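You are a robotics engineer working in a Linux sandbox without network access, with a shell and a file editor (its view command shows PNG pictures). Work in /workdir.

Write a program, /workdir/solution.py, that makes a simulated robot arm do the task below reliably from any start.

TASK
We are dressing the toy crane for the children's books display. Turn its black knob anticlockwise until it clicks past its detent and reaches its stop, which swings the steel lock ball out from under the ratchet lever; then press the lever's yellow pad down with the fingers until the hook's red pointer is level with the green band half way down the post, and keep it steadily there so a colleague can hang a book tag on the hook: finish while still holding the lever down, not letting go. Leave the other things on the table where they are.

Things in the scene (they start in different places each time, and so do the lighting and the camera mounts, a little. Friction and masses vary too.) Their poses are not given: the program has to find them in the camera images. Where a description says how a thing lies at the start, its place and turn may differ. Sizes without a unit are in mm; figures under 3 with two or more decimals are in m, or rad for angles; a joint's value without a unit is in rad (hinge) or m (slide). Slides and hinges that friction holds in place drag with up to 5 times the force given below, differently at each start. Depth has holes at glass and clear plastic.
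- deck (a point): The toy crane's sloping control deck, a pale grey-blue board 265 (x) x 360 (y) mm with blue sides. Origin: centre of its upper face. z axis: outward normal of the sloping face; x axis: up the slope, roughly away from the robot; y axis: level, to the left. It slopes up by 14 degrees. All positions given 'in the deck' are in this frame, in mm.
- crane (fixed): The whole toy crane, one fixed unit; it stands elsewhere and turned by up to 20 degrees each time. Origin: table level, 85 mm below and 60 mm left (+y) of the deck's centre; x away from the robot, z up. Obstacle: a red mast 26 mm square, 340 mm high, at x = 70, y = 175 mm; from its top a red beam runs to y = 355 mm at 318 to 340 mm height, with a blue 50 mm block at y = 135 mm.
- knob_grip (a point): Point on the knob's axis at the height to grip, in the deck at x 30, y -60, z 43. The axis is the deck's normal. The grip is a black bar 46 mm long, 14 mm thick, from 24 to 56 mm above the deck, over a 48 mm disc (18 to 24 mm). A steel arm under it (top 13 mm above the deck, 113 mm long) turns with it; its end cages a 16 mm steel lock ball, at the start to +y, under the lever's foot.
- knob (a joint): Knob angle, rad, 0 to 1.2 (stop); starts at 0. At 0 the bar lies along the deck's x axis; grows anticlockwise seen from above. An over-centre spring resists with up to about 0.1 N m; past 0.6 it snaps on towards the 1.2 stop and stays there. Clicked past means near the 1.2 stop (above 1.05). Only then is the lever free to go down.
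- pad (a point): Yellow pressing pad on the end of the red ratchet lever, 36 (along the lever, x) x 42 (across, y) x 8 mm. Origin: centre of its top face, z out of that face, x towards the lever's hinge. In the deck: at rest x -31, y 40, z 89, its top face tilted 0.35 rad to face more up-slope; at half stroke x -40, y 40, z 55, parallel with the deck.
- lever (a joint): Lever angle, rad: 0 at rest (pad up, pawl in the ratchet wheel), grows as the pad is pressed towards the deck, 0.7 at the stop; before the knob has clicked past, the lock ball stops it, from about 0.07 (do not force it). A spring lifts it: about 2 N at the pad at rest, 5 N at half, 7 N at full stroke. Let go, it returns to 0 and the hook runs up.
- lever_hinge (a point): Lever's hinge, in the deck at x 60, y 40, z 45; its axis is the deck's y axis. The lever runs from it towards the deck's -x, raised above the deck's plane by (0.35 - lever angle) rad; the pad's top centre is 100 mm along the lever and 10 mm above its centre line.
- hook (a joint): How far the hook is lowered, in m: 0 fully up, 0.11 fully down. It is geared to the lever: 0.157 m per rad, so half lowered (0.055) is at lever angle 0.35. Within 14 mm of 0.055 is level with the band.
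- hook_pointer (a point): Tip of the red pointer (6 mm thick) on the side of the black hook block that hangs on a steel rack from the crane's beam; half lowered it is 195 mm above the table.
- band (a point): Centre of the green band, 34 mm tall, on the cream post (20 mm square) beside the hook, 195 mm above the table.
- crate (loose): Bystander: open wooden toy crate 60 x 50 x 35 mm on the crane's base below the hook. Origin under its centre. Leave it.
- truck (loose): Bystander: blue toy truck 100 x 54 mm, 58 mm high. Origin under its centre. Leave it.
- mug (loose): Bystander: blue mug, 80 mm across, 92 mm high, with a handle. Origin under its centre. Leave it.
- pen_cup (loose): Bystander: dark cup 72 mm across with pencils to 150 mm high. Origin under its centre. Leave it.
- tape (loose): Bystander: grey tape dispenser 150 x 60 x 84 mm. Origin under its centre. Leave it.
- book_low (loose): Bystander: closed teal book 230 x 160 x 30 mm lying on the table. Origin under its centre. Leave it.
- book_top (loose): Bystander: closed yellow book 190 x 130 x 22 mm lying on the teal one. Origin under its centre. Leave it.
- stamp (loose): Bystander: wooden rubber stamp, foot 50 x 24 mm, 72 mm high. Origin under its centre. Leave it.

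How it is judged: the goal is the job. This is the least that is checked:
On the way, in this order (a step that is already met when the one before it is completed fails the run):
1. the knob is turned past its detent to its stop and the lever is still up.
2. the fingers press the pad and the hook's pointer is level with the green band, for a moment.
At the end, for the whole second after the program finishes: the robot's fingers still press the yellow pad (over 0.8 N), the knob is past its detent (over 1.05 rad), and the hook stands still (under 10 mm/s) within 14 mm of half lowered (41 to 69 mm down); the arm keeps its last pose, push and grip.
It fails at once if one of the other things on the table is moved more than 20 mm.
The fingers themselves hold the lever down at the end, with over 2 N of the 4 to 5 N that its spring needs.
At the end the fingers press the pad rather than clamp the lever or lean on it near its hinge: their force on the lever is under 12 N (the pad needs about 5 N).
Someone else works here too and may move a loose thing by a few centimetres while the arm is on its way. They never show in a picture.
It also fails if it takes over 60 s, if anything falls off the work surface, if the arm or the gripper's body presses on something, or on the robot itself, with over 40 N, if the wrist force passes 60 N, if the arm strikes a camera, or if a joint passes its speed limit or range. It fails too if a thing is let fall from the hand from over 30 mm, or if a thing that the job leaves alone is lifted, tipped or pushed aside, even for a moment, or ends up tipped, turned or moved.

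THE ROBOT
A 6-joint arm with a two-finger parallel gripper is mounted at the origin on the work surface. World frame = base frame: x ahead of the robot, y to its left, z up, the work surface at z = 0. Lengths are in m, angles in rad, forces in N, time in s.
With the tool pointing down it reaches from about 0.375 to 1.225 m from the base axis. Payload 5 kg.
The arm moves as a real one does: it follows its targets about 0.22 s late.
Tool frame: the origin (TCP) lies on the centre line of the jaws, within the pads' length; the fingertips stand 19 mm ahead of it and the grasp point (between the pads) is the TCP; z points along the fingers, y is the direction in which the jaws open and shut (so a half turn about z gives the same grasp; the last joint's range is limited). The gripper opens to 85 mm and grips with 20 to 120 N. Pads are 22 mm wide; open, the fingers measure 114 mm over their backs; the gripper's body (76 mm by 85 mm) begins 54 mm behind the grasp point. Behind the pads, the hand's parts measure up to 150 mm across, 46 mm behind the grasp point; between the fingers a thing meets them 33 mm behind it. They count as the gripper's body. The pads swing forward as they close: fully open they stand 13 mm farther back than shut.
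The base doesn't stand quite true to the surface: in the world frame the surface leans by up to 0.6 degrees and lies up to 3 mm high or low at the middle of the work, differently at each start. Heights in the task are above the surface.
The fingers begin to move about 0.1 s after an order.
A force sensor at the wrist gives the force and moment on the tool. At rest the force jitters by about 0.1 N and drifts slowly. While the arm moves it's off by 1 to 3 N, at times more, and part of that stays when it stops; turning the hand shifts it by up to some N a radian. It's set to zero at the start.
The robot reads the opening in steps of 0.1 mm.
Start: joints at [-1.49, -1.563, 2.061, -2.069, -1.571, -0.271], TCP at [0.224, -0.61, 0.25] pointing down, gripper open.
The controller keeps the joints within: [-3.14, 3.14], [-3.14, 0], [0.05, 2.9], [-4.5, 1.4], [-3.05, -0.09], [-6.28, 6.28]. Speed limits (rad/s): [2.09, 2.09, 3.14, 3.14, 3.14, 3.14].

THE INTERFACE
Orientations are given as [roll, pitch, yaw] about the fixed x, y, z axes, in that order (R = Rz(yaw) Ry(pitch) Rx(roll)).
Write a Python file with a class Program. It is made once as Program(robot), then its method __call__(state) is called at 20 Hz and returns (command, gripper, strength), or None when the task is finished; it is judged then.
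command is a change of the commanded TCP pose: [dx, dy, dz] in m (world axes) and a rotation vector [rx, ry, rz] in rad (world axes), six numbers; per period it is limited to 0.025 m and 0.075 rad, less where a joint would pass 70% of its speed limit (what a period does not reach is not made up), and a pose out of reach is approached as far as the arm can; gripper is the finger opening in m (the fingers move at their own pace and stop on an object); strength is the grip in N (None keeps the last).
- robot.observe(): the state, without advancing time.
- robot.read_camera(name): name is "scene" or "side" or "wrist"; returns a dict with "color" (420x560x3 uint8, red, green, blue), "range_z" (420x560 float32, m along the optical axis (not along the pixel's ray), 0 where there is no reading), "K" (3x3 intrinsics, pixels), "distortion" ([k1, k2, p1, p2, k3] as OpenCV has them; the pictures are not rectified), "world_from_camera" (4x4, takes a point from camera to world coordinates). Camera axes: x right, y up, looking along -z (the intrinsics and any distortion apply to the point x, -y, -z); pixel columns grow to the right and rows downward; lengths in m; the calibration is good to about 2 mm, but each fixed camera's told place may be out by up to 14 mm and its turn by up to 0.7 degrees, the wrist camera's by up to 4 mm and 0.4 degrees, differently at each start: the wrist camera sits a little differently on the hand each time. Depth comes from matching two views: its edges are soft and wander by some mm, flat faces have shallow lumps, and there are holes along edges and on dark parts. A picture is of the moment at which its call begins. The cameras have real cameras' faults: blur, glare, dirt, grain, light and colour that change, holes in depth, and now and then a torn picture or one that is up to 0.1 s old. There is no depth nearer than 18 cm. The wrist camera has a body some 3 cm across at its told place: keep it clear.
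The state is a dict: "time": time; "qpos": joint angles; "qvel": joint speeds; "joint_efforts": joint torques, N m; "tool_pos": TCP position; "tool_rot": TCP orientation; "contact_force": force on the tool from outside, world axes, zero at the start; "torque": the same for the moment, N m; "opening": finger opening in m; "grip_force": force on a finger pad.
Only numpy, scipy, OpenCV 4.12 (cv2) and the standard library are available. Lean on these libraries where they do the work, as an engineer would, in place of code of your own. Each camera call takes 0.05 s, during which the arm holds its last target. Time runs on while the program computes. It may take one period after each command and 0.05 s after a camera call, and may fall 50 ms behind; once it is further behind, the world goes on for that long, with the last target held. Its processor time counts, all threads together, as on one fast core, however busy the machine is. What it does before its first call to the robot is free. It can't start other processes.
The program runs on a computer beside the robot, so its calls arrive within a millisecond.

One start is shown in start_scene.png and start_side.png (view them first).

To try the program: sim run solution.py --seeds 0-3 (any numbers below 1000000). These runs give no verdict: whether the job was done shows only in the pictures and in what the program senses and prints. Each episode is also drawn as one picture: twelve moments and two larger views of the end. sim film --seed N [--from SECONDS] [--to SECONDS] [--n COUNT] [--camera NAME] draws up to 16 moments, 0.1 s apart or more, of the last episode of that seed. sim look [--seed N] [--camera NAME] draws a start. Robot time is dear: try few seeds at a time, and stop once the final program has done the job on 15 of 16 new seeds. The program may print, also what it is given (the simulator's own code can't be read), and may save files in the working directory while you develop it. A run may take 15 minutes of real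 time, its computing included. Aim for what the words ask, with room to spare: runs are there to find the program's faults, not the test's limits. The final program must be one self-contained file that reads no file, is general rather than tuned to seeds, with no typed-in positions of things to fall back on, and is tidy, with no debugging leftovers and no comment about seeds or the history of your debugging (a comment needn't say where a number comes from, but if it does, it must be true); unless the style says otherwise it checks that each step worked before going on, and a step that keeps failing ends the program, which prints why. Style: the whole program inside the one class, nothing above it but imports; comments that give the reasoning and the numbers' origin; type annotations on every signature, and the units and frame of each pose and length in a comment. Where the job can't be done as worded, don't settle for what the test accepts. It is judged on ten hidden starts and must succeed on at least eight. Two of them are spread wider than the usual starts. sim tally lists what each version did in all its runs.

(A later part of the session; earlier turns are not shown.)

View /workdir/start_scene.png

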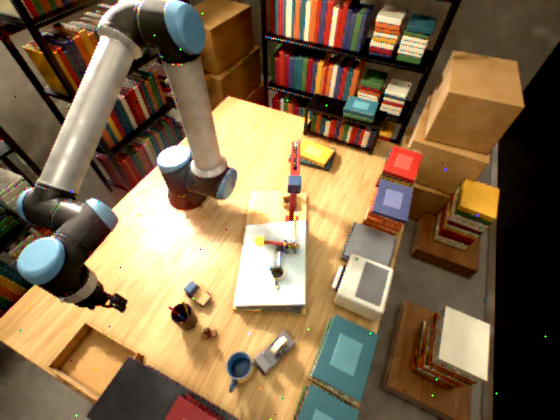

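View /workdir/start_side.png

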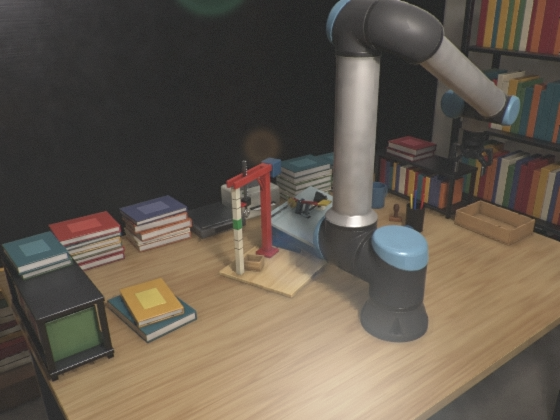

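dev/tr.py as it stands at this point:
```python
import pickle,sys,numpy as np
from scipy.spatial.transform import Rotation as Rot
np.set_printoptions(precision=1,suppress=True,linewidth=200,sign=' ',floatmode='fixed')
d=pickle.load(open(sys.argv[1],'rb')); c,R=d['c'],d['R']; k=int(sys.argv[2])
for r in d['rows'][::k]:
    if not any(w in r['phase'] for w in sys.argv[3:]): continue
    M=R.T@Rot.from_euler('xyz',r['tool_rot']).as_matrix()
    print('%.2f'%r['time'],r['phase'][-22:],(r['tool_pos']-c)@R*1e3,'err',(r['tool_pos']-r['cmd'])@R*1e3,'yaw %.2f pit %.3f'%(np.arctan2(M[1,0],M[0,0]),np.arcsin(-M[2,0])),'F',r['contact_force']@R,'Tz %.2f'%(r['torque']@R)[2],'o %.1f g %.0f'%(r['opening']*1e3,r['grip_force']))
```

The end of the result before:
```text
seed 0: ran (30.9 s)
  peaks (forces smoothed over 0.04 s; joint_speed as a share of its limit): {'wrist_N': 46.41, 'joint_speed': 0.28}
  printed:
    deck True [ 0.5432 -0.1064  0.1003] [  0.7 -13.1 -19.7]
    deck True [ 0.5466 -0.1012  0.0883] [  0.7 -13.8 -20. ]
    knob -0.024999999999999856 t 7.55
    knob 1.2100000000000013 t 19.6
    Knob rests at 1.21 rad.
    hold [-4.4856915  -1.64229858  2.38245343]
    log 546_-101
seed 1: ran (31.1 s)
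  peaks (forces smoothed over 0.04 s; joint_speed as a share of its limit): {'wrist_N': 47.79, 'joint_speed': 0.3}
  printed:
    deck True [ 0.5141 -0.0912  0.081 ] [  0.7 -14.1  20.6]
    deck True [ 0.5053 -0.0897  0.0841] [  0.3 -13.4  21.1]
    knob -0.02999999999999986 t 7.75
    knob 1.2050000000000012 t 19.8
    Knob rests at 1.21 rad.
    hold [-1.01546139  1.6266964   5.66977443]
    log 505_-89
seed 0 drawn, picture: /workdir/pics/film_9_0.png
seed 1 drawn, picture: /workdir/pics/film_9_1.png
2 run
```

```bash
cd /workdir/dev; python3 tr.py log_546_-101.pkl 2 turn_knob hold; echo; python3 tr.py log_505_-89.pkl 3 grip_and hold
```

View /workdir/pics/film_9_0.png

```text
7.75 unlock/turn_knob/move [  0.1 -50.0 180.0] err [-2.6  0.8  7.5] yaw -0.00 pit -0.000 F [-4.6 -3.1 -0.3] Tz 0.03 o 85.0 g 0
7.85 unlock/turn_knob/move [  0.3 -50.0 179.4] err [-8.7  3.0 25.0] yaw -0.00 pit -0.000 F [-4.5 -2.9  0.5] Tz 0.04 o 79.5 g 0
7.95 unlock/turn_knob/move [  2.4 -50.7 174.6] err [-14.7   5.0  42.8] yaw -0.00 pit -0.001 F [-5.3 -2.7  1.6] Tz 0.04 o 65.8 g 0
8.05 unlock/turn_knob/move [  7.0 -52.3 162.1] err [-17.5   5.9  51.6] yaw -0.01 pit -0.001 F [-5.8 -2.4 -0.0] Tz 0.06 o 51.2 g 0
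8.15 unlock/turn_knob/move [ 13.5 -54.5 144.0] err [-15.8   5.3  47.0] yaw -0.01 pit -0.001 F [-5.9 -4.6  0.2] Tz 0.04 o 40.1 g 0
8.25 /turn_knob/settle/wait [ 20.3 -56.8 124.4] err [-9.7  3.2 29.4] yaw -0.02 pit -0.000 F [-3.5 -3.8 -0.9] Tz 0.04 o 40.0 g 0
8.35 /turn_knob/settle/wait [ 25.4 -58.6 108.8] err [-4.6  1.4 13.8] yaw -0.02 pit 0.001 F [-4.5 -4.8 -0.2] Tz 0.03 o 40.0 g 0
8.45 /turn_knob/settle/wait [ 28.0 -59.4 100.4] err [-2.0  0.6  5.4] yaw -0.02 pit 0.001 F [-5.0 -3.5 -0.3] Tz 0.03 o 40.0 g 0
8.55 /turn_knob/settle/wait [ 29.2 -59.8  97.0] err [-0.8  0.2  2.0] yaw -0.02 pit 0.000 F [-4.4 -3.2 -0.7] Tz 0.04 o 40.0 g 0
8.65 /turn_knob/settle/wait [ 29.7 -59.9  95.7] err [-0.3  0.1  0.7] yaw -0.02 pit 0.000 F [-4.3 -3.6 -0.7] Tz 0.03 o 40.0 g 0
8.75 /turn_knob/mean_wrench [ 29.9 -60.0  95.3] err [-0.1  0.0  0.3] yaw -0.02 pit 0.000 F [-4.4 -2.9 -0.3] Tz 0.05 o 40.0 g 0
8.85 /turn_knob/mean_wrench [ 30.0 -60.0  95.1] err [-0.0  0.0  0.1] yaw -0.02 pit 0.000 F [-4.6 -2.9 -0.3] Tz 0.03 o 40.0 g 0
8.95 /turn_knob/mean_wrench [ 30.0 -60.0  95.0] err [-0.0  0.0  0.0] yaw -0.02 pit -0.000 F [-4.8 -3.0 -0.0] Tz 0.04 o 40.0 g 0
9.05 unlock/turn_knob [ 30.0 -60.0  95.0] err [-0.0  0.0  0.1] yaw -0.02 pit 0.000 F [-4.5 -3.1 -0.2] Tz 0.03 o 40.0 g 0
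9.15 unlock/turn_knob [ 30.0 -60.0  95.0] err [-0.0  0.0  1.0] yaw -0.03 pit -0.000 F [-4.5 -3.0 -0.1] Tz 0.02 o 40.0 g 0
9.25 unlock/turn_knob [ 30.0 -60.0  94.9] err [ 0.0 -0.0  2.5] yaw -0.03 pit -0.000 F [-4.6 -3.0  0.1] Tz 0.03 o 40.0 g 0
9.35 unlock/turn_knob [ 30.1 -60.0  94.3] err [ 0.1 -0.0  4.2] yaw -0.03 pit -0.000 F [-4.3 -3.0 -0.2] Tz 0.04 o 40.0 g 0
9.45 unlock/turn_knob [ 30.1 -60.0  93.1] err [ 0.1 -0.0  5.9] yaw -0.03 pit -0.000 F [-4.4 -2.9  0.2] Tz 0.05 o 40.0 g 0
9.55 unlock/turn_knob [ 30.1 -60.0  91.2] err [ 0.1 -0.0  7.3] yaw -0.03 pit -0.000 F [-4.3 -2.9 -0.3] Tz 0.04 o 40.0 g 0
9.65 unlock/turn_knob [ 30.1 -60.0  88.8] err [ 0.1 -0.0  8.5] yaw -0.03 pit -0.000 F [-3.8 -3.4  0.1] Tz 0.04 o 40.0 g 0
9.75 unlock/turn_knob [ 30.0 -60.0  85.8] err [ 0.0 -0.0  9.3] yaw -0.02 pit -0.000 F [-4.4 -3.4 -0.0] Tz 0.03 o 40.0 g 0
9.85 unlock/turn_knob [ 30.0 -60.0  82.4] err [ 0.0 -0.0  9.9] yaw -0.03 pit -0.000 F [-4.3 -3.0  0.4] Tz 0.03 o 40.0 g 0
9.95 unlock/turn_knob [ 30.1 -60.0  78.8] err [ 0.1 -0.0 10.2] yaw -0.02 pit -0.000 F [-4.9 -2.8 -0.1] Tz 0.03 o 40.0 g 0
10.05 unlock/turn_knob [ 30.0 -60.0  75.0] err [ 0.0 -0.0 10.3] yaw -0.03 pit -0.000 F [-4.9 -2.4 -0.4] Tz 0.05 o 40.0 g 0
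10.15 unlock/turn_knob [ 30.0 -60.0  71.1] err [ 0.0 -0.0 10.0] yaw -0.03 pit -0.000 F [-4.8 -2.2 -0.6] Tz 0.03 o 40.0 g 0
10.25 unlock/turn_knob [ 30.0 -60.0  67.2] err [ 0.0 -0.0  9.4] yaw -0.03 pit 0.000 F [-5.4 -3.1  0.3] Tz 0.04 o 40.0 g 0
10.35 unlock/turn_knob [ 30.0 -60.0  63.5] err [ 0.0 -0.0  8.6] yaw -0.03 pit -0.000 F [-4.4 -3.6 -0.6] Tz 0.05 o 40.0 g 0
10.45 unlock/turn_knob [ 30.0 -60.0  60.1] err [ 0.0 -0.0  7.5] yaw -0.03 pit -0.000 F [-4.9 -2.6 -0.5] Tz 0.03 o 40.0 g 0
10.55 unlock/turn_knob [ 30.0 -60.0  57.0] err [ 0.0 -0.0  6.0] yaw -0.02 pit 0.000 F [-4.1 -2.9  0.1] Tz 0.03 o 40.0 g 0
10.65 unlock/turn_knob [ 30.0 -60.0  54.4] err [-0.0 -0.0  4.3] yaw -0.03 pit 0.000 F [-3.9 -3.2  0.2] Tz 0.03 o 40.0 g 0
10.75 /turn_knob/settle/wait [ 30.0 -60.0  52.4] err [-0.0 -0.0  2.4] yaw -0.03 pit 0.000 F [-4.5 -3.4  0.3] Tz 0.04 o 40.0 g 0
10.85 /turn_knob/settle/wait [ 30.0 -60.0  51.1] err [-0.0  0.0  1.1] yaw -0.03 pit 0.000 F [-4.6 -3.3 -0.4] Tz 0.03 o 40.0 g 0
10.95 /turn_knob/settle/wait [ 30.0 -60.0  50.4] err [ 0.0  0.0  0.4] yaw -0.02 pit 0.000 F [-4.3 -3.0 -0.2] Tz 0.04 o 40.0 g 0
11.05 /turn_knob/settle/wait [ 30.0 -60.0  50.2] err [ 0.0  0.0  0.2] yaw -0.02 pit 0.000 F [-4.4 -2.8 -0.1] Tz 0.02 o 40.0 g 0
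11.15 /turn_knob/settle/wait [ 30.0 -60.0  50.0] err [-0.0 -0.0  0.0] yaw -0.03 pit 0.000 F [-4.6 -2.9 -0.3] Tz 0.03 o 40.0 g 0
11.25 p_and_turn/mean_wrench [ 30.0 -60.0  50.0] err [ 0.0 -0.0  0.0] yaw -0.03 pit 0.000 F [-4.5 -3.0 -0.2] Tz 0.04 o 40.0 g 0
11.35 p_and_turn/mean_wrench [ 30.0 -60.0  50.0] err [ 0.0 -0.0  0.0] yaw -0.03 pit -0.000 F [-4.6 -2.9 -0.2] Tz 0.05 o 40.0 g 0
11.45 p_and_turn/mean_wrench [ 30.0 -60.0  50.0] err [ 0.0 -0.0  0.0] yaw -0.03 pit 0.000 F [-4.7 -2.9 -0.1] Tz 0.05 o 40.0 g 0
11.55 urn_knob/grip_and_turn [ 30.0 -60.0  50.0] err [ 0.0 -0.0  0.0] yaw -0.03 pit -0.000 F [-4.4 -2.7 -0.1] Tz 0.03 o 40.0 g 0
11.65 urn_knob/grip_and_turn [ 30.0 -60.0  50.0] err [ 0.0 -0.0  0.0] yaw -0.03 pit -0.000 F [-4.6 -2.8 -0.0] Tz 0.04 o 40.0 g 0
11.75 urn_knob/grip_and_turn [ 30.0 -60.0  50.0] err [ 0.0 -0.0  0.0] yaw -0.03 pit -0.000 F [-4.4 -3.1 -0.2] Tz 0.04 o 26.7 g 0
11.85 urn_knob/grip_and_turn [ 30.2 -60.7  50.2] err [ 0.3 -0.3  0.1] yaw -0.03 pit -0.000 F [-10.8 -23.4   5.1] Tz 0.40 o 13.7 g 26
11.95 urn_knob/grip_and_turn [ 30.1 -60.8  50.2] err [ 0.4 -0.0 -0.1] yaw -0.03 pit -0.000 F [ -8.8 -17.5   3.8] Tz 0.41 o 13.7 g 26
12.05 urn_knob/grip_and_turn [ 30.0 -61.0  50.2] err [ 0.4  0.2 -0.1] yaw -0.03 pit -0.000 F [ -6.6 -15.2   0.3] Tz 0.42 o 13.7 g 26
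12.15 urn_knob/grip_and_turn [ 30.0 -61.2  50.3] err [ 0.3  0.3  0.1] yaw -0.03 pit -0.000 F [ -2.6 -11.1  -4.4] Tz 0.40 o 13.7 g 25
12.25 urn_knob/grip_and_turn [ 29.9 -61.3  50.3] err [ 0.2  0.3  0.3] yaw -0.03 pit -0.000 F [-0.6 -6.8 -6.4] Tz 0.40 o 13.7 g 25
12.35 urn_knob/grip_and_turn [ 29.9 -61.4  50.2] err [ 0.1  0.2  0.3] yaw -0.02 pit -0.000 F [-1.1 -3.6 -4.1] Tz 0.40 o 13.7 g 25
12.45 urn_knob/grip_and_turn [ 30.0 -61.5  50.2] err [ 0.1  0.2  0.3] yaw -0.02 pit -0.000 F [-3.9 -1.7  1.6] Tz 0.40 o 13.7 g 25
12.55 urn_knob/grip_and_turn [ 30.0 -61.5  50.2] err [ 0.2  0.1  0.1] yaw -0.02 pit -0.000 F [-5.8 -0.5  5.7] Tz 0.39 o 13.7 g 26
12.65 urn_knob/grip_and_turn [ 30.1 -61.5  50.2] err [ 0.3  0.0 -0.0] yaw -0.02 pit -0.001 F [-6.5 -0.2  6.8] Tz 0.40 o 13.7 g 26
12.75 urn_knob/grip_and_turn [ 30.0 -61.5  50.2] err [ 0.2  0.0 -0.1] yaw -0.02 pit -0.000 F [-5.6 -0.8  4.4] Tz 0.40 o 13.7 g 26
12.85 urn_knob/grip_and_turn [ 30.0 -61.5  50.2] err [ 0.2  0.0 -0.1] yaw -0.02 pit -0.000 F [-3.3 -1.2 -0.4] Tz 0.40 o 13.7 g 25
12.95 urn_knob/grip_and_turn [ 29.9 -61.4  50.3] err [ 0.1  0.0  0.0] yaw -0.02 pit -0.000 F [-1.4 -1.6 -4.1] Tz 0.36 o 13.7 g 24
13.05 urn_knob/grip_and_turn [ 29.9 -61.4  50.3] err [ 0.0  0.0  0.2] yaw -0.02 pit -0.000 F [-0.4 -1.7 -5.5] Tz 0.25 o 13.7 g 21
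13.15 urn_knob/grip_and_turn [ 30.0 -61.4  50.3] err [-0.0  0.0  0.2] yaw -0.01 pit -0.000 F [-0.9 -1.7 -3.4] Tz 0.03 o 13.6 g 19
13.25 urn_knob/grip_and_turn [ 30.0 -61.4  50.2] err [-0.0 -0.0  0.2] yaw 0.01 pit -0.000 F [-4.8 -2.5  1.6] Tz -0.05 o 13.6 g 20
13.35 urn_knob/grip_and_turn [ 30.0 -61.5  50.2] err [ 0.0 -0.1  0.1] yaw 0.03 pit -0.000 F [-6.6 -4.0  5.0] Tz -0.07 o 13.6 g 20
13.45 urn_knob/grip_and_turn [ 30.0 -61.6  50.2] err [ 0.1 -0.1 -0.0] yaw 0.06 pit -0.000 F [-8.3 -5.2  6.6] Tz -0.08 o 13.6 g 20
13.55 urn_knob/grip_and_turn [ 30.0 -61.7  50.2] err [ 0.2 -0.1 -0.1] yaw 0.10 pit -0.000 F [-7.5 -7.3  3.4] Tz -0.08 o 13.6 g 20
13.65 urn_knob/grip_and_turn [ 30.0 -61.8  50.2] err [ 0.2 -0.1 -0.1] yaw 0.14 pit 0.000 F [ -4.9 -10.3  -2.5] Tz -0.08 o 13.6 g 19
13.75 urn_knob/grip_and_turn [ 29.9 -62.0  50.3] err [ 0.1  0.0  0.1] yaw 0.19 pit 0.000 F [ -2.5 -12.0  -6.5] Tz -0.09 o 13.6 g 19
13.85 urn_knob/grip_and_turn [ 29.9 -62.2  50.3] err [ 0.0  0.2  0.4] yaw 0.23 pit 0.000 F [ -1.8 -13.3  -7.3] Tz -0.08 o 13.6 g 20
13.95 urn_knob/grip_and_turn [ 30.0 -62.4  50.2] err [ 0.1  0.3  0.5] yaw 0.29 pit 0.000 F [ -3.9 -13.6  -3.1] Tz -0.09 o 13.6 g 20
14.05 urn_knob/grip_and_turn [ 30.1 -62.7  50.2] err [ 0.2  0.2  0.4] yaw 0.34 pit 0.000 F [ -6.6 -11.9   2.9] Tz -0.06 o 13.6 g 21
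14.15 urn_knob/grip_and_turn [ 30.2 -62.9  50.1] err [ 0.4  0.2  0.1] yaw 0.40 pit -0.000 F [ -7.9 -10.6   6.4] Tz -0.04 o 13.6 g 22
14.25 urn_knob/grip_and_turn [ 30.3 -63.2  50.2] err [ 0.5  0.2  0.0] yaw 0.46 pit -0.000 F [ -5.1 -11.8   3.2] Tz -0.01 o 13.6 g 21
14.35 urn_knob/grip_and_turn [ 30.3 -63.4  50.2] err [ 0.4  0.2  0.1] yaw 0.52 pit -0.000 F [ -0.6 -11.9  -4.2] Tz 0.00 o 13.6 g 20
14.45 urn_knob/grip_and_turn [ 30.4 -63.6  50.3] err [ 0.2  0.3  0.5] yaw 0.58 pit -0.000 F [  3.1 -12.1 -10.9] Tz -0.01 o 13.6 g 20
14.55 urn_knob/grip_and_turn [ 30.5 -63.8  50.3] err [ 0.1  0.4  0.8] yaw 0.64 pit -0.000 F [  4.3 -11.8 -10.3] Tz 0.01 o 13.6 g 20
14.65 urn_knob/grip_and_turn [ 30.7 -64.1  50.2] err [ 0.1  0.3  0.9] yaw 0.70 pit -0.000 F [  0.2 -11.5  -1.2] Tz 0.05 o 13.6 g 21
14.75 urn_knob/grip_and_turn [ 31.0 -64.4  50.1] err [ 0.4  0.3  0.6] yaw 0.76 pit -0.001 F [ -5.1 -10.1  10.1] Tz 0.09 o 13.6 g 22
14.85 urn_knob/grip_and_turn [ 31.2 -64.6  50.0] err [ 0.7  0.3  0.1] yaw 0.82 pit -0.001 F [-7.9 -9.2 14.2] Tz 0.12 o 13.6 g 23
14.95 urn_knob/grip_and_turn [ 31.3 -64.7  50.1] err [ 0.8  0.3 -0.2] yaw 0.87 pit -0.001 F [-3.4 -9.5  6.6] Tz 0.10 o 13.6 g 22
15.05 urn_knob/grip_and_turn [ 31.3 -64.9  50.2] err [ 0.6  0.4  0.1] yaw 0.93 pit -0.001 F [ 5.4 -9.9 -7.6] Tz 0.09 o 13.6 g 20
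15.15 urn_knob/grip_and_turn [ 31.3 -65.0  50.3] err [ 0.1  0.4  0.7] yaw 0.98 pit -0.001 F [ 10.1  -8.9 -17.7] Tz 0.09 o 13.6 g 20
15.25 urn_knob/grip_and_turn [ 31.5 -65.2  50.3] err [-0.3  0.5  1.3] yaw 1.02 pit -0.001 F [ 10.4  -7.7 -15.1] Tz 0.09 o 13.6 g 20
15.35 urn_knob/grip_and_turn [ 31.9 -65.4  50.2] err [-0.1  0.4  1.2] yaw 1.06 pit -0.001 F [ 1.1 -6.7  3.3] Tz 0.14 o 13.6 g 23
15.45 urn_knob/grip_and_turn [ 32.3 -65.5  50.0] err [ 0.4  0.3  0.3] yaw 1.10 pit -0.001 F [-10.6  -4.0  25.7] Tz 0.18 o 13.6 g 26
15.55 urn_knob/grip_and_turn [ 32.5 -65.6  49.9] err [ 0.9  0.2 -0.7] yaw 1.13 pit -0.001 F [-14.5  -4.7  30.1] Tz 0.21 o 13.6 g 26
15.65 urn_knob/grip_and_turn [ 32.5 -65.7  50.1] err [ 1.0  0.3 -1.0] yaw 1.16 pit -0.001 F [-3.5 -5.6  8.7] Tz 0.18 o 13.6 g 23
15.75 nob/grip_and_turn/wait [ 32.2 -65.7  50.4] err [ 0.6  0.3 -0.7] yaw 1.18 pit -0.001 F [ 11.2  -6.4 -20.7] Tz 0.10 o 13.6 g 20
15.85 nob/grip_and_turn/wait [ 32.0 -65.7  50.6] err [ 0.4  0.3 -0.5] yaw 1.19 pit -0.001 F [ 17.7  -6.5 -33.6] Tz 0.07 o 13.5 g 20
15.95 nob/grip_and_turn/wait [ 32.0 -65.7  50.6] err [ 0.4  0.3 -0.4] yaw 1.20 pit -0.001 F [ 19.9  -6.2 -37.6] Tz 0.08 o 13.5 g 20
16.05 unlock/turn_knob/wait [ 32.0 -65.7  50.7] err [ 0.3  0.3 -0.4] yaw 1.20 pit -0.001 F [ 20.5  -6.5 -38.7] Tz 0.04 o 13.5 g 20
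16.15 unlock/turn_knob/wait [ 32.0 -65.7  50.7] err [ 0.3  0.3 -0.4] yaw 1.20 pit -0.001 F [ 20.9  -6.5 -38.1] Tz 0.04 o 13.5 g 20
16.25 unlock/turn_knob/wait [ 31.7 -66.0  50.9] err [ 0.1  0.0 -0.1] yaw 1.20 pit -0.000 F [ -4.1 -10.6  -0.2] Tz 0.11 o 26.8 g 0
16.35 unlock/turn_knob/wait [ 31.6 -66.0  51.0] err [ 0.0 -0.0 -0.0] yaw 1.20 pit -0.000 F [ -4.1 -10.5  -0.0] Tz 0.11 o 39.6 g 0
16.45 unlock/turn_knob/wait [ 31.6 -66.0  51.0] err [ 0.0 -0.0 -0.0] yaw 1.20 pit -0.000 F [ -4.2 -10.5  -0.2] Tz 0.11 o 40.0 g 0
16.55 unlock/turn_knob/wait [ 31.6 -66.0  51.0] err [ 0.0  0.0  0.0] yaw 1.20 pit -0.000 F [ -4.3 -10.4  -0.0] Tz 0.11 o 40.0 g 0
16.65 unlock/turn_knob/move [ 31.6 -66.0  51.0] err [ 0.0  0.0 -1.5] yaw 1.20 pit -0.000 F [ -4.2 -10.5  -0.1] Tz 0.10 o 40.0 g 0
16.75 unlock/turn_knob/move [ 31.6 -66.0  51.1] err [  0.0  -0.0 -11.6] yaw 1.20 pit -0.000 F [ -4.3 -10.4  -0.2] Tz 0.11 o 40.0 g 0
16.85 unlock/turn_knob/move [ 31.5 -66.0  52.7] err [ -0.1  -0.0 -24.6] yaw 1.20 pit 0.000 F [ -3.7 -10.7  -0.7] Tz 0.12 o 40.0 g 0
16.95 unlock/turn_knob/move [ 31.5 -66.0  59.1] err [ -0.2  -0.0 -31.3] yaw 1.20 pit 0.000 F [ -3.8 -11.3  -1.3] Tz 0.11 o 40.0 g 0
17.05 unlock/turn_knob/move [ 31.7 -66.0  69.9] err [  0.0  -0.1 -26.1] yaw 1.20 pit 0.000 F [ -3.1 -11.3  -0.1] Tz 0.11 o 40.0 g 0
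19.80 hold_lever/move [  0.0 -50.0 180.0] err [ 0.8 -6.7  2.7] yaw 0.00 pit -0.000 F [-4.6 -2.8 -0.2] Tz 0.04 o 85.0 g 0
19.90 hold_lever/move [ -0.1 -49.4 179.7] err [  2.6 -22.8   9.0] yaw 0.00 pit 0.002 F [-5.5 -4.3  0.1] Tz 0.04 o 79.5 g 0
20.00 hold_lever/move [ -0.6 -44.8 177.9] err [  4.5 -39.8  15.8] yaw -0.00 pit 0.020 F [-4.7 -4.0 -0.2] Tz 0.04 o 65.8 g 0
20.10 hold_lever/move [ -1.8 -33.4 173.2] err [  5.8 -50.0  19.8] yaw -0.00 pit 0.065 F [-3.6 -5.5 -0.2] Tz 0.05 o 51.2 g 0
20.20 hold_lever/move [ -3.4 -16.2 166.3] err [  6.1 -49.6  19.5] yaw -0.00 pit 0.132 F [-4.6 -4.6  1.8] Tz 0.06 o 35.7 g 0
20.30 hold_lever/move [ -5.4   3.2 158.5] err [  4.9 -36.8  14.4] yaw -0.00 pit 0.208 F [-4.4 -2.1  1.1] Tz 0.06 o 19.8 g 0
20.40 hold_lever/move [ -7.4  20.5 151.6] err [  4.2 -19.5  11.0] yaw -0.00 pit 0.275 F [-4.2 -2.0  1.5] Tz 0.02 o 4.3 g 0
20.50 hold_lever/move [ -8.9  31.6 146.9] err [ 5.6 -8.4 14.6] yaw 0.00 pit 0.317 F [-4.7 -3.0  1.4] Tz 0.04 o 0.0 g 0
20.60 hold_lever/move [-10.5  36.7 142.6] err [ 7.4 -3.3 19.4] yaw 0.00 pit 0.337 F [-3.2 -2.6  1.7] Tz 0.05 o 0.0 g 0
20.70 hold_lever/move [-12.8  38.7 136.3] err [ 7.4 -1.3 19.4] yaw 0.00 pit 0.345 F [-3.9 -2.8  0.9] Tz 0.06 o 0.0 g 0
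20.80 hold_lever/settle/wait [-15.7  39.5 128.6] err [ 4.8 -0.5 12.6] yaw 0.00 pit 0.348 F [-4.4 -3.7  2.1] Tz 0.07 o 0.0 g 0
20.90 hold_lever/settle/wait [-18.4  39.8 121.9] err [ 2.2 -0.2  6.0] yaw 0.00 pit 0.349 F [-4.7 -3.2  0.6] Tz 0.08 o 0.0 g 0
21.00 hold_lever/settle/wait [-19.7  39.9 118.3] err [ 0.8 -0.1  2.4] yaw -0.00 pit 0.350 F [-4.9 -3.6  1.8] Tz 0.07 o 0.0 g 0
21.10 hold_lever/settle/wait [-20.3  39.9 116.8] err [ 0.3 -0.1  0.9] yaw -0.00 pit 0.350 F [-4.3 -2.9  2.0] Tz 0.09 o 0.0 g 0
21.20 hold_lever/settle/wait [-20.4  40.0 116.3] err [ 0.1 -0.0  0.3] yaw -0.00 pit 0.350 F [-4.4 -3.0  2.1] Tz 0.08 o 0.0 g 0
21.30 hold_lever/mean_wrench [-20.5  40.0 116.1] err [ 0.1 -0.0  0.1] yaw -0.00 pit 0.350 F [-4.5 -2.8  2.0] Tz 0.07 o 0.0 g 0
21.40 hold_lever/mean_wrench [-20.6  40.0 116.0] err [-0.0 -0.0  0.0] yaw -0.00 pit 0.350 F [-4.4 -2.8  2.1] Tz 0.08 o 0.0 g 0
21.50 hold_lever/mean_wrench [-20.6  40.0 115.9] err [ 0.0 -0.0  0.0] yaw -0.00 pit 0.350 F [-4.5 -3.0  2.0] Tz 0.08 o 0.0 g 0
21.60 hold_lever/move [-20.6  40.0 115.9] err [ 0.0 -0.0  0.0] yaw -0.00 pit 0.350 F [-4.2 -3.1  2.1] Tz 0.07 o 0.0 g 0
21.70 hold_lever/move [-20.5  40.0 115.9] err [ 0.1 -0.0  0.2] yaw -0.00 pit 0.350 F [-4.6 -3.1  2.0] Tz 0.07 o 0.0 g 0
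21.80 hold_lever/move [-20.5  40.0 115.9] err [ 0.2 -0.0  0.4] yaw -0.00 pit 0.350 F [-4.3 -3.0  2.0] Tz 0.06 o 0.0 g 0
21.90 hold_lever/move [-20.6  40.0 115.8] err [ 0.3 -0.0  0.7] yaw 0.00 pit 0.350 F [-4.5 -3.0  2.1] Tz 0.09 o 0.0 g 0
22.00 hold_lever/move [-20.7  40.0 115.6] err [ 0.4 -0.0  1.0] yaw -0.00 pit 0.350 F [-4.6 -2.9  2.4] Tz 0.06 o 0.0 g 0
22.10 hold_lever/move [-20.8  40.0 115.3] err [ 0.5 -0.0  1.3] yaw 0.00 pit 0.350 F [-4.4 -3.1  2.4] Tz 0.07 o 0.0 g 0
< truncated lines 119-163 >
...7 F [-8.5 -4.5  5.2] Tz 0.09 o 0.0 g 2
26.70 hold_lever [-38.3  39.9  79.5] err [ 0.7 -0.1  2.3] yaw -0.00 pit 0.057 F [-8.6 -4.3  4.5] Tz 0.08 o 0.0 g 2
26.80 hold_lever [-38.7  39.9  78.6] err [ 0.6 -0.1  2.1] yaw -0.00 pit 0.047 F [-8.5 -5.0  4.6] Tz 0.07 o 0.0 g 2
26.90 hold_lever [-39.0  39.9  77.7] err [ 0.5 -0.1  1.9] yaw -0.00 pit 0.038 F [-8.8 -4.8  4.3] Tz 0.06 o 0.0 g 2
27.00 hold_lever [-39.3  39.9  76.9] err [ 0.4 -0.1  1.7] yaw -0.00 pit 0.030 F [-9.0 -5.0  4.9] Tz 0.05 o 0.0 g 2
27.10 hold_lever [-39.5  39.9  76.2] err [ 0.3 -0.1  1.4] yaw -0.00 pit 0.023 F [-8.1 -4.4  4.2] Tz 0.04 o 0.0 g 2
27.20 hold_lever [-39.7  40.0  75.6] err [ 0.2 -0.0  1.2] yaw -0.00 pit 0.017 F [-8.9 -5.1  4.7] Tz 0.05 o 0.0 g 2
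27.30 hold_lever [-39.9  39.9  75.0] err [ 0.1 -0.1  0.9] yaw -0.00 pit 0.012 F [-8.5 -4.7  3.8] Tz 0.04 o 0.0 g 2
27.40 hold_lever [-40.0  39.9  74.6] err [-0.0 -0.1  0.6] yaw -0.00 pit 0.007 F [-8.6 -4.9  4.5] Tz 0.04 o 0.0 g 2
27.50 hold_lever/wait [-40.1  39.9  74.3] err [-0.1 -0.1  0.3] yaw -0.00 pit 0.004 F [-8.7 -4.4  4.6] Tz 0.03 o 0.0 g 2
27.60 hold_lever/wait [-40.2  39.9  74.1] err [-0.2 -0.1  0.1] yaw -0.00 pit 0.002 F [-8.8 -4.8  4.6] Tz 0.04 o 0.0 g 2
27.70 hold_lever/wait [-40.2  39.9  74.0] err [-0.2 -0.1 -0.0] yaw -0.00 pit 0.001 F [-8.6 -4.8  4.4] Tz 0.03 o 0.0 g 2
27.80 hold_lever/wait [-40.2  39.9  73.9] err [-0.2 -0.1 -0.1] yaw -0.00 pit 0.001 F [-8.7 -4.6  4.4] Tz 0.04 o 0.0 g 2
27.90 hold_lever/wait [-40.2  40.0  73.9] err [-0.2 -0.0 -0.1] yaw -0.00 pit 0.000 F [-8.8 -4.9  4.4] Tz 0.04 o 0.0 g 2
28.00 hold_lever/wait [-40.2  39.9  73.9] err [-0.2 -0.1 -0.1] yaw -0.00 pit 0.000 F [-8.8 -4.7  4.5] Tz 0.02 o 0.0 g 2
28.10 hold_lever/wait [-40.2  39.9  73.9] err [-0.2 -0.1 -0.1] yaw -0.00 pit 0.000 F [-8.7 -4.7  4.5] Tz 0.05 o 0.0 g 2
28.20 hold_lever/wait [-40.2  39.9  73.9] err [-0.2 -0.1 -0.1] yaw -0.00 pit 0.000 F [-8.9 -4.7  4.3] Tz 0.05 o 0.0 g 2
28.30 hold_lever/wait [-40.2  39.9  73.9] err [-0.2 -0.1 -0.1] yaw -0.00 pit 0.000 F [-8.9 -4.5  4.4] Tz 0.05 o 0.0 g 2
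28.40 hold_lever/wait [-40.2  39.9  73.9] err [-0.2 -0.1 -0.1] yaw -0.00 pit 0.000 F [-8.9 -4.7  4.5] Tz 0.04 o 0.0 g 2
28.50 hold_lever/wait [-40.2  39.9  73.9] err [-0.2 -0.1 -0.1] yaw -0.00 pit 0.000 F [-8.8 -4.9  4.4] Tz 0.05 o 0.0 g 2
28.60 hold_lever/wait [-40.2  39.9  73.9] err [-0.2 -0.1 -0.1] yaw -0.00 pit 0.000 F [-8.7 -4.5  4.4] Tz 0.04 o 0.0 g 2
28.70 hold_lever/wait [-40.2  39.9  73.9] err [-0.2 -0.1 -0.1] yaw -0.00 pit 0.000 F [-8.8 -4.8  4.4] Tz 0.03 o 0.0 g 2
28.80 hold_lever/wait [-40.2  39.9  73.9] err [-0.2 -0.1 -0.1] yaw -0.00 pit 0.000 F [-8.7 -4.7  4.3] Tz 0.04 o 0.0 g 2
28.90 hold_lever/wait [-40.2  39.9  73.9] err [-0.2 -0.1 -0.1] yaw -0.00 pit 0.000 F [-8.8 -4.9  4.5] Tz 0.03 o 0.0 g 2
29.00 hold_lever/mean_wrench [-40.2  39.9  73.9] err [-0.2 -0.1 -0.1] yaw -0.00 pit 0.000 F [-8.6 -4.6  4.3] Tz 0.04 o 0.0 g 2
29.10 hold_lever/mean_wrench [-40.2  39.9  73.9] err [-0.2 -0.1 -0.1] yaw -0.00 pit 0.000 F [-9.0 -4.8  4.5] Tz 0.06 o 0.0 g 2
29.20 hold_lever/mean_wrench [-40.2  39.9  73.9] err [-0.2 -0.1 -0.1] yaw -0.00 pit 0.000 F [-8.7 -4.8  4.5] Tz 0.05 o 0.0 g 2

11.55 p_and_turn/mean_wrench [ 30.0 -60.0  50.0] err [-0.0  0.0  0.0] yaw -0.03 pit 0.000 F [ 2.6  5.5  0.4] Tz 0.10 o 40.0 g 0
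11.70 p_and_turn/mean_wrench [ 30.0 -60.0  50.0] err [-0.0 -0.0  0.0] yaw -0.03 pit -0.000 F [ 2.4  5.3  0.5] Tz 0.10 o 40.0 g 0
11.85 urn_knob/grip_and_turn [ 30.0 -60.0  50.0] err [-0.0  0.0 -0.0] yaw -0.03 pit 0.000 F [ 2.5  5.3  0.5] Tz 0.11 o 40.0 g 0
12.00 urn_knob/grip_and_turn [ 30.1 -60.6  50.3] err [ 0.2 -0.1  0.5] yaw -0.03 pit -0.000 F [ -1.1 -28.7 -10.1] Tz 0.34 o 19.4 g 16
12.15 urn_knob/grip_and_turn [ 30.0 -62.3  50.7] err [ 0.1 -0.6  1.7] yaw -0.03 pit 0.000 F [  1.1 -34.4 -25.5] Tz 0.43 o 15.5 g 20
12.30 urn_knob/grip_and_turn [ 30.1 -63.3  50.5] err [ 0.3 -0.3  2.0] yaw -0.03 pit 0.000 F [ -3.7 -26.1  -7.6] Tz 0.38 o 14.0 g 19
12.45 urn_knob/grip_and_turn [ 30.2 -64.1  50.1] err [ 1.0 -0.1  0.9] yaw -0.03 pit -0.000 F [-11.1  -3.3  25.3] Tz 0.41 o 13.9 g 22
12.60 urn_knob/grip_and_turn [ 30.0 -64.5  50.0] err [ 1.4 -0.7 -0.5] yaw -0.03 pit -0.001 F [-7.6 10.0 32.1] Tz 0.43 o 13.9 g 22
12.75 urn_knob/grip_and_turn [ 29.6 -64.4  50.4] err [ 1.0 -0.6 -0.7] yaw -0.03 pit -0.001 F [ 8.9  1.0 -2.0] Tz 0.38 o 13.9 g 19
12.90 urn_knob/grip_and_turn [ 29.3 -64.2  50.7] err [-0.0  0.3  0.7] yaw -0.03 pit -0.001 F [ 22.1  -9.7 -31.2] Tz 0.47 o 13.8 g 20
13.05 urn_knob/grip_and_turn [ 29.5 -64.3  50.6] err [-0.5  0.6  1.5] yaw -0.03 pit -0.001 F [ 14.5  -1.7 -13.6] Tz 0.49 o 13.8 g 22
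13.20 urn_knob/grip_and_turn [ 30.0 -64.8  50.2] err [-0.0 -0.1  0.4] yaw -0.03 pit -0.001 F [-4.9 18.4 30.8] Tz 0.49 o 13.8 g 25
13.35 urn_knob/grip_and_turn [ 30.1 -64.8  50.0] err [ 0.6 -0.8 -1.0] yaw -0.01 pit -0.000 F [-7.3 19.2 30.5] Tz 0.28 o 13.8 g 19
13.50 urn_knob/grip_and_turn [ 29.9 -64.5  50.4] err [ 0.4 -0.6 -0.8] yaw 0.02 pit -0.000 F [  6.1  -1.0 -11.5] Tz -0.02 o 13.6 g 20
13.65 urn_knob/grip_and_turn [ 29.6 -64.3  50.8] err [-0.3  0.4  0.7] yaw 0.06 pit -0.000 F [ 15.1 -14.2 -34.9] Tz -0.08 o 13.6 g 20
13.80 urn_knob/grip_and_turn [ 29.8 -64.6  50.5] err [-0.5  0.7  1.6] yaw 0.12 pit -0.000 F [  7.0  -6.1 -13.4] Tz -0.04 o 13.6 g 22
13.95 urn_knob/grip_and_turn [ 30.1 -65.3  50.2] err [ 0.1 -0.2  0.5] yaw 0.18 pit 0.000 F [-9.6 14.2 28.7] Tz 0.04 o 13.6 g 28
14.10 urn_knob/grip_and_turn [ 30.2 -65.7  50.1] err [ 0.8 -0.9 -0.9] yaw 0.26 pit 0.000 F [-10.1  13.9  28.8] Tz 0.04 o 13.6 g 28
14.25 urn_knob/grip_and_turn [ 29.9 -65.6  50.5] err [ 0.5 -0.5 -0.4] yaw 0.34 pit 0.000 F [  8.6  -8.9 -18.1] Tz -0.04 o 13.6 g 21
14.40 urn_knob/grip_and_turn [ 29.8 -65.6  50.8] err [-0.1  0.2  1.2] yaw 0.43 pit -0.000 F [ 18.2 -17.7 -37.4] Tz -0.09 o 13.6 g 21
14.55 urn_knob/grip_and_turn [ 30.1 -66.2  50.5] err [-0.3  0.4  1.9] yaw 0.52 pit -0.000 F [ 10.4  -6.8 -14.4] Tz -0.02 o 13.6 g 22
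14.70 urn_knob/grip_and_turn [ 30.6 -66.9  50.1] err [ 0.3 -0.4  1.0] yaw 0.61 pit 0.000 F [-2.5 10.4 23.8] Tz 0.11 o 13.6 g 27
14.85 urn_knob/grip_and_turn [ 30.9 -67.3  50.1] err [ 1.0 -1.2 -0.5] yaw 0.70 pit 0.001 F [-5.1 14.0 30.0] Tz 0.13 o 13.6 g 28
15.00 urn_knob/grip_and_turn [ 30.8 -67.3  50.5] err [ 0.7 -0.9 -0.1] yaw 0.79 pit 0.001 F [ 11.9  -7.1 -14.7] Tz 0.05 o 13.6 g 22
15.15 urn_knob/grip_and_turn [ 30.8 -67.2  50.8] err [ 0.1 -0.1  1.4] yaw 0.87 pit 0.000 F [ 20.8 -17.1 -36.3] Tz -0.00 o 13.6 g 20
15.30 urn_knob/grip_and_turn [ 31.2 -67.6  50.5] err [-0.1  0.1  2.1] yaw 0.95 pit 0.000 F [ 14.0  -4.4 -13.5] Tz 0.05 o 13.6 g 22
15.45 urn_knob/grip_and_turn [ 31.8 -68.3  50.1] err [ 0.4 -0.6  1.0] yaw 1.02 pit 0.001 F [-0.6 13.5 26.0] Tz 0.18 o 13.6 g 28
15.60 urn_knob/grip_and_turn [ 32.1 -68.5  50.0] err [ 1.1 -1.4 -0.4] yaw 1.08 pit 0.001 F [-4.6 17.3 31.6] Tz 0.19 o 13.6 g 29
15.75 urn_knob/grip_and_turn [ 32.0 -68.3  50.4] err [ 0.8 -1.2 -0.2] yaw 1.13 pit 0.001 F [ 10.4  -1.1 -11.4] Tz 0.08 o 13.6 g 23
15.90 urn_knob/grip_and_turn [ 31.9 -68.0  50.7] err [ 0.1 -0.3  1.3] yaw 1.17 pit 0.001 F [ 19.2 -13.8 -33.9] Tz 0.04 o 13.6 g 20
16.05 nob/grip_and_turn/wait [ 32.2 -68.3  50.5] err [ 0.4 -0.5  1.1] yaw 1.19 pit 0.001 F [10.6 -2.1 -9.7] Tz 0.09 o 13.6 g 23
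16.20 nob/grip_and_turn/wait [ 32.4 -68.5  50.3] err [ 0.6 -0.7  0.9] yaw 1.20 pit 0.001 F [ 2.6  7.1  9.1] Tz 0.13 o 13.6 g 25
19.80 hold_lever/move [  0.0 -50.0 180.0] err [ 0.2 -1.8  0.7] yaw 0.00 pit -0.000 F [ 2.4  5.3  0.4] Tz 0.09 o 85.0 g 0
20.10 hold_lever/move [ -0.0 -49.5 179.8] err [  2.6 -22.8   9.1] yaw 0.00 pit 0.002 F [ 1.8  5.3  0.1] Tz 0.12 o 79.5 g 0
20.25 hold_lever/move [ -1.1 -39.9 175.8] err [  5.3 -46.1  18.2] yaw -0.00 pit 0.040 F [ 3.1  5.1  0.7] Tz 0.11 o 58.6 g 0
20.40 hold_lever/move [ -3.6 -15.8 165.8] err [  5.9 -49.1  19.0] yaw -0.00 pit 0.132 F [ 1.4  5.0 -0.5] Tz 0.11 o 35.7 g 0
20.55 hold_lever/move [ -6.8  13.1 154.1] err [  3.9 -26.9  11.0] yaw -0.00 pit 0.243 F [ 2.9  5.9 -0.5] Tz 0.07 o 11.9 g 0
20.70 hold_lever/move [ -9.2  32.1 146.6] err [ 5.4 -7.9 14.2] yaw -0.00 pit 0.317 F [ 4.8  6.2 -0.8] Tz 0.05 o 0.0 g 0
20.85 hold_lever/move [-11.7  38.0 139.6] err [ 7.6 -2.0 20.2] yaw 0.00 pit 0.342 F [ 3.0  5.5 -0.9] Tz 0.08 o 0.0 g 0
21.00 hold_lever/settle/wait [-15.8  39.5 128.5] err [ 4.7 -0.5 12.6] yaw 0.00 pit 0.348 F [ 3.4  6.4 -1.3] Tz 0.10 o 0.0 g 0
21.15 hold_lever/settle/wait [-19.2  39.9 119.8] err [ 1.4 -0.1  3.8] yaw -0.00 pit 0.350 F [ 3.0  5.8 -2.5] Tz 0.08 o 0.0 g 0
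21.30 hold_lever/settle/wait [-20.3  40.0 116.8] err [ 0.3  0.0  0.9] yaw -0.00 pit 0.350 F [ 3.3  5.6 -1.3] Tz 0.09 o 0.0 g 0
21.45 hold_lever/settle/wait [-20.5  40.0 116.1] err [ 0.1  0.0  0.2] yaw 0.00 pit 0.350 F [ 3.3  5.6 -1.1] Tz 0.10 o 0.0 g 0
21.60 hold_lever/mean_wrench [-20.5  40.0 116.0] err [ 0.0  0.0  0.1] yaw 0.00 pit 0.350 F [ 3.1  5.6 -1.3] Tz 0.08 o 0.0 g 0
21.75 hold_lever/mean_wrench [-20.5  40.0 116.0] err [ 0.0  0.0  0.0] yaw -0.00 pit 0.350 F [ 3.4  5.7 -1.1] Tz 0.10 o 0.0 g 0
21.90 hold_lever/move [-20.6  40.0 115.9] err [ 0.1  0.0  0.2] yaw 0.00 pit 0.350 F [ 3.6  5.8 -1.1] Tz 0.09 o 0.0 g 0
22.05 hold_lever/move [-20.6  40.0 115.9] err [ 0.2  0.0  0.6] yaw 0.00 pit 0.350 F [ 3.4  5.4 -1.2] Tz 0.10 o 0.0 g 0
22.20 hold_lever/move [-20.7  40.0 115.6] err [ 0.4 -0.0  1.0] yaw -0.00 pit 0.350 F [ 3.4  5.6 -0.8] Tz 0.09 o 0.0 g 0
22.35 hold_lever/move [-20.9  40.0 115.1] err [ 0.5  0.0  1.4] yaw -0.00 pit 0.350 F [ 3.3  5.4 -0.8] Tz 0.09 o 0.0 g 0
22.50 hold_lever/move [-21.1  40.0 114.4] err [ 0.6  0.0  1.7] yaw 0.00 pit 0.350 F [ 3.1  5.6 -0.9] Tz 0.09 o 0.0 g 0
22.65 hold_lever/move [-21.5  40.0 113.4] err [ 0.7 -0.0  1.8] yaw 0.00 pit 0.350 F [ 3.0  5.5 -0.9] Tz 0.09 o 0.0 g 0
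22.80 hold_lever/move [-21.8  40.0 112.4] err [ 0.7 -0.0  1.9] yaw -0.00 pit 0.350 F [ 3.3  5.9 -1.1] Tz 0.10 o 0.0 g 0
22.95 hold_lever/move [-22.2  40.0 111.3] err [ 0.7 -0.0  1.9] yaw -0.00 pit 0.350 F [ 3.8  5.8 -0.8] Tz 0.10 o 0.0 g 0
23.10 hold_lever/move [-22.6  40.0 110.2] err [ 0.7  0.0  1.8] yaw -0.00 pit 0.350 F [ 3.0  6.0 -1.5] Tz 0.10 o 0.0 g 0
23.25 hold_lever/move [-23.0  40.0 109.2] err [ 0.6  0.0  1.6] yaw -0.00 pit 0.350 F [ 3.3  5.6 -1.0] Tz 0.09 o 0.0 g 0
23.40 hold_lever/move [-23.4  40.0 108.3] err [ 0.5 -0.0  1.3] yaw -0.00 pit 0.350 F [ 3.3  5.4 -1.2] Tz 0.11 o 0.0 g 0
23.55 hold_lever/move [-23.7  40.0 107.5] err [ 0.3  0.0  0.9] yaw -0.00 pit 0.350 F [ 3.5  5.7 -1.0] Tz 0.09 o 0.0 g 0
23.70 hold_lever [-23.8  40.0 107.0] err [ 0.2 -0.0  0.5] yaw -0.00 pit 0.350 F [ 3.2  6.4  1.2] Tz 0.04 o 0.0 g 1
23.85 hold_lever [-23.9  40.0 106.7] err [ 0.2 -0.0  0.4] yaw -0.00 pit 0.350 F [ 2.8  6.3  1.6] Tz 0.03 o -0.0 g 1
24.00 hold_lever [-24.0  40.0 106.5] err [ 0.4 -0.0  0.6] yaw 0.00 pit 0.349 F [ 3.3  7.3  1.4] Tz -0.00 o -0.0 g 1
24.15 hold_lever [-24.2  40.0 106.3] err [ 0.7 -0.0  1.0] yaw 0.00 pit 0.346 F [ 2.9  6.8  1.5] Tz -0.01 o -0.0 g 1
24.30 hold_lever [-24.5  40.0 105.8] err [ 0.9 -0.0  1.4] yaw 0.00 pit 0.340 F [ 3.4  6.5  1.8] Tz -0.02 o -0.0 g 1
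24.45 hold_lever [-25.0  40.0 105.1] err [ 1.1 -0.0  1.7] yaw 0.00 pit 0.332 F [ 3.1  6.8  1.9] Tz -0.01 o -0.0 g 1
24.60 hold_lever [-25.6  40.0 104.2] err [ 1.3 -0.0  2.0] yaw -0.00 pit 0.322 F [ 2.8  7.0  1.6] Tz -0.01 o -0.0 g 1
24.75 hold_lever [-26.3  40.0 103.2] err [ 1.5 -0.0  2.2] yaw 0.00 pit 0.310 F [ 3.6  7.1  0.8] Tz -0.01 o -0.0 g 1
24.90 hold_lever [-27.1  40.0 102.0] err [ 1.6 -0.0  2.5] yaw 0.00 pit 0.296 F [ 3.3  6.9  1.2] Tz -0.01 o -0.0 g 1
25.05 hold_lever [-28.0  40.0 100.7] err [ 1.7 -0.0  2.7] yaw 0.00 pit 0.281 F [ 3.2  7.0  2.1] Tz -0.01 o -0.0 g 1
25.20 hold_lever [-28.9  40.0  99.2] err [ 1.7 -0.0  2.9] yaw -0.00 pit 0.264 F [ 3.6  6.8  2.1] Tz 0.01 o -0.0 g 1
25.35 hold_lever [-29.8  40.0  97.6] err [ 1.8 -0.0  3.1] yaw 0.00 pit 0.247 F [ 3.2  6.9  2.2] Tz 0.01 o -0.0 g 1
25.50 hold_lever [-30.7  40.0  96.0] err [ 1.8 -0.0  3.2] yaw 0.00 pit 0.228 F [ 3.1  6.8  2.0] Tz 0.00 o -0.0 g 2
25.65 hold_lever [-31.7  39.9  94.2] err [ 1.7 -0.1  3.3] yaw 0.00 pit 0.209 F [ 3.3  7.2  2.5] Tz 0.01 o -0.0 g 2
25.80 hold_lever [-32.6  39.9  92.5] err [ 1.7 -0.1  3.3] yaw 0.00 pit 0.190 F [ 3.1  7.3  2.7] Tz 0.03 o 0.0 g 2
25.95 hold_lever [-33.5  39.9  90.6] err [ 1.6 -0.1  3.3] yaw 0.00 pit 0.170 F [ 3.8  7.4  3.5] Tz 0.04 o 0.0 g 2
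26.10 hold_lever [-34.4  39.9  88.8] err [ 1.5 -0.1  3.3] yaw 0.00 pit 0.151 F [ 4.0  7.0  3.0] Tz 0.03 o 0.0 g 2
26.25 hold_lever [-35.2  40.0  86.9] err [ 1.4 -0.0  3.2] yaw -0.00 pit 0.131 F [ 3.8  6.7  2.8] Tz 0.03 o 0.0 g 2
26.40 hold_lever [-36.0  39.9  85.2] err [ 1.3 -0.1  3.2] yaw -0.00 pit 0.112 F [ 3.0  7.1  3.2] Tz 0.05 o 0.0 g 2
26.55 hold_lever [-36.7  39.9  83.5] err [ 1.3 -0.1  3.0] yaw 0.00 pit 0.094 F [ 2.6  7.0  3.5] Tz 0.05 o 0.0 g 2
26.70 hold_lever [-37.3  39.9  81.8] err [ 1.1 -0.1  2.8] yaw 0.00 pit 0.077 F [ 2.5  7.3  3.9] Tz 0.07 o -0.0 g 2
26.85 hold_lever [-37.9  39.9  80.2] err [ 1.0 -0.1  2.6] yaw 0.00 pit 0.061 F [ 2.5  7.5  4.3] Tz 0.05 o -0.0 g 2
27.00 hold_lever [-38.4  39.9  78.8] err [ 0.8 -0.1  2.3] yaw 0.00 pit 0.047 F [ 3.0  7.2  4.5] Tz 0.08 o -0.0 g 2
27.15 hold_lever [-38.8  39.9  77.5] err [ 0.7 -0.1  2.0] yaw 0.00 pit 0.034 F [ 2.6  6.8  4.4] Tz 0.08 o -0.0 g 2
27.30 hold_lever [-39.2  39.9  76.4] err [ 0.6 -0.1  1.6] yaw 0.00 pit 0.023 F [ 2.6  7.3  4.4] Tz 0.11 o -0.0 g 2
27.45 hold_lever [-39.5  39.9  75.5] err [ 0.4 -0.1  1.2] yaw 0.00 pit 0.014 F [ 2.6  7.6  3.9] Tz 0.07 o -0.0 g 2
27.60 hold_lever [-39.7  39.9  74.8] err [ 0.3 -0.1  0.8] yaw 0.00 pit 0.007 F [ 2.7  7.3  4.4] Tz 0.09 o -0.0 g 2
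27.75 hold_lever/wait [-39.8  39.9  74.4] err [ 0.2 -0.1  0.4] yaw 0.00 pit 0.002 F [ 2.4  7.5  4.6] Tz 0.09 o -0.0 g 2
27.90 hold_lever/wait [-39.9  39.9  74.2] err [ 0.1 -0.1  0.2] yaw 0.00 pit 0.000 F [ 2.3  7.3  4.5] Tz 0.09 o -0.0 g 2
28.05 hold_lever/wait [-39.9  39.9  74.1] err [ 0.1 -0.1  0.1] yaw 0.00 pit -0.000 F [ 2.6  7.5  4.6] Tz 0.11 o -0.0 g 2
28.20 hold_lever/wait [-39.9  39.9  74.1] err [ 0.1 -0.1  0.1] yaw 0.00 pit -0.000 F [ 2.4  7.6  4.7] Tz 0.10 o -0.0 g 2
28.35 hold_lever/wait [-39.9  39.9  74.1] err [ 0.1 -0.1  0.1] yaw 0.00 pit -0.000 F [ 2.4  7.5  4.7] Tz 0.09 o -0.0 g 2
28.50 hold_lever/wait [-39.9  39.9  74.1] err [ 0.1 -0.1  0.1] yaw 0.00 pit -0.000 F [ 2.3  7.5  4.6] Tz 0.11 o -0.0 g 2
28.65 hold_lever/wait [-39.9  39.9  74.1] err [ 0.1 -0.1  0.1] yaw 0.00 pit -0.000 F [ 2.1  7.4  4.7] Tz 0.10 o -0.0 g 2
28.80 hold_lever/wait [-39.9  39.9  74.1] err [ 0.1 -0.1  0.1] yaw 0.00 pit -0.000 F [ 2.2  7.4  4.7] Tz 0.10 o -0.0 g 2
28.95 hold_lever/wait [-39.9  39.9  74.1] err [ 0.1 -0.1  0.1] yaw 0.00 pit -0.000 F [ 2.4  7.5  4.6] Tz 0.10 o -0.0 g 2
29.10 hold_lever/wait [-39.9  39.9  74.1] err [ 0.1 -0.1  0.1] yaw 0.00 pit -0.000 F [ 2.2  7.5  4.5] Tz 0.11 o -0.0 g 2
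29.25 hold_lever/mean_wrench [-39.9  39.9  74.1] err [ 0.1 -0.1  0.1] yaw 0.00 pit -0.000 F [ 2.4  7.4  4.7] Tz 0.10 o -0.0 g 2
29.40 hold_lever/mean_wrench [-39.9  39.9  74.1] err [ 0.1 -0.1  0.1] yaw 0.00 pit -0.000 F [ 2.3  7.4  4.5] Tz 0.09 o -0.0 g 2
```

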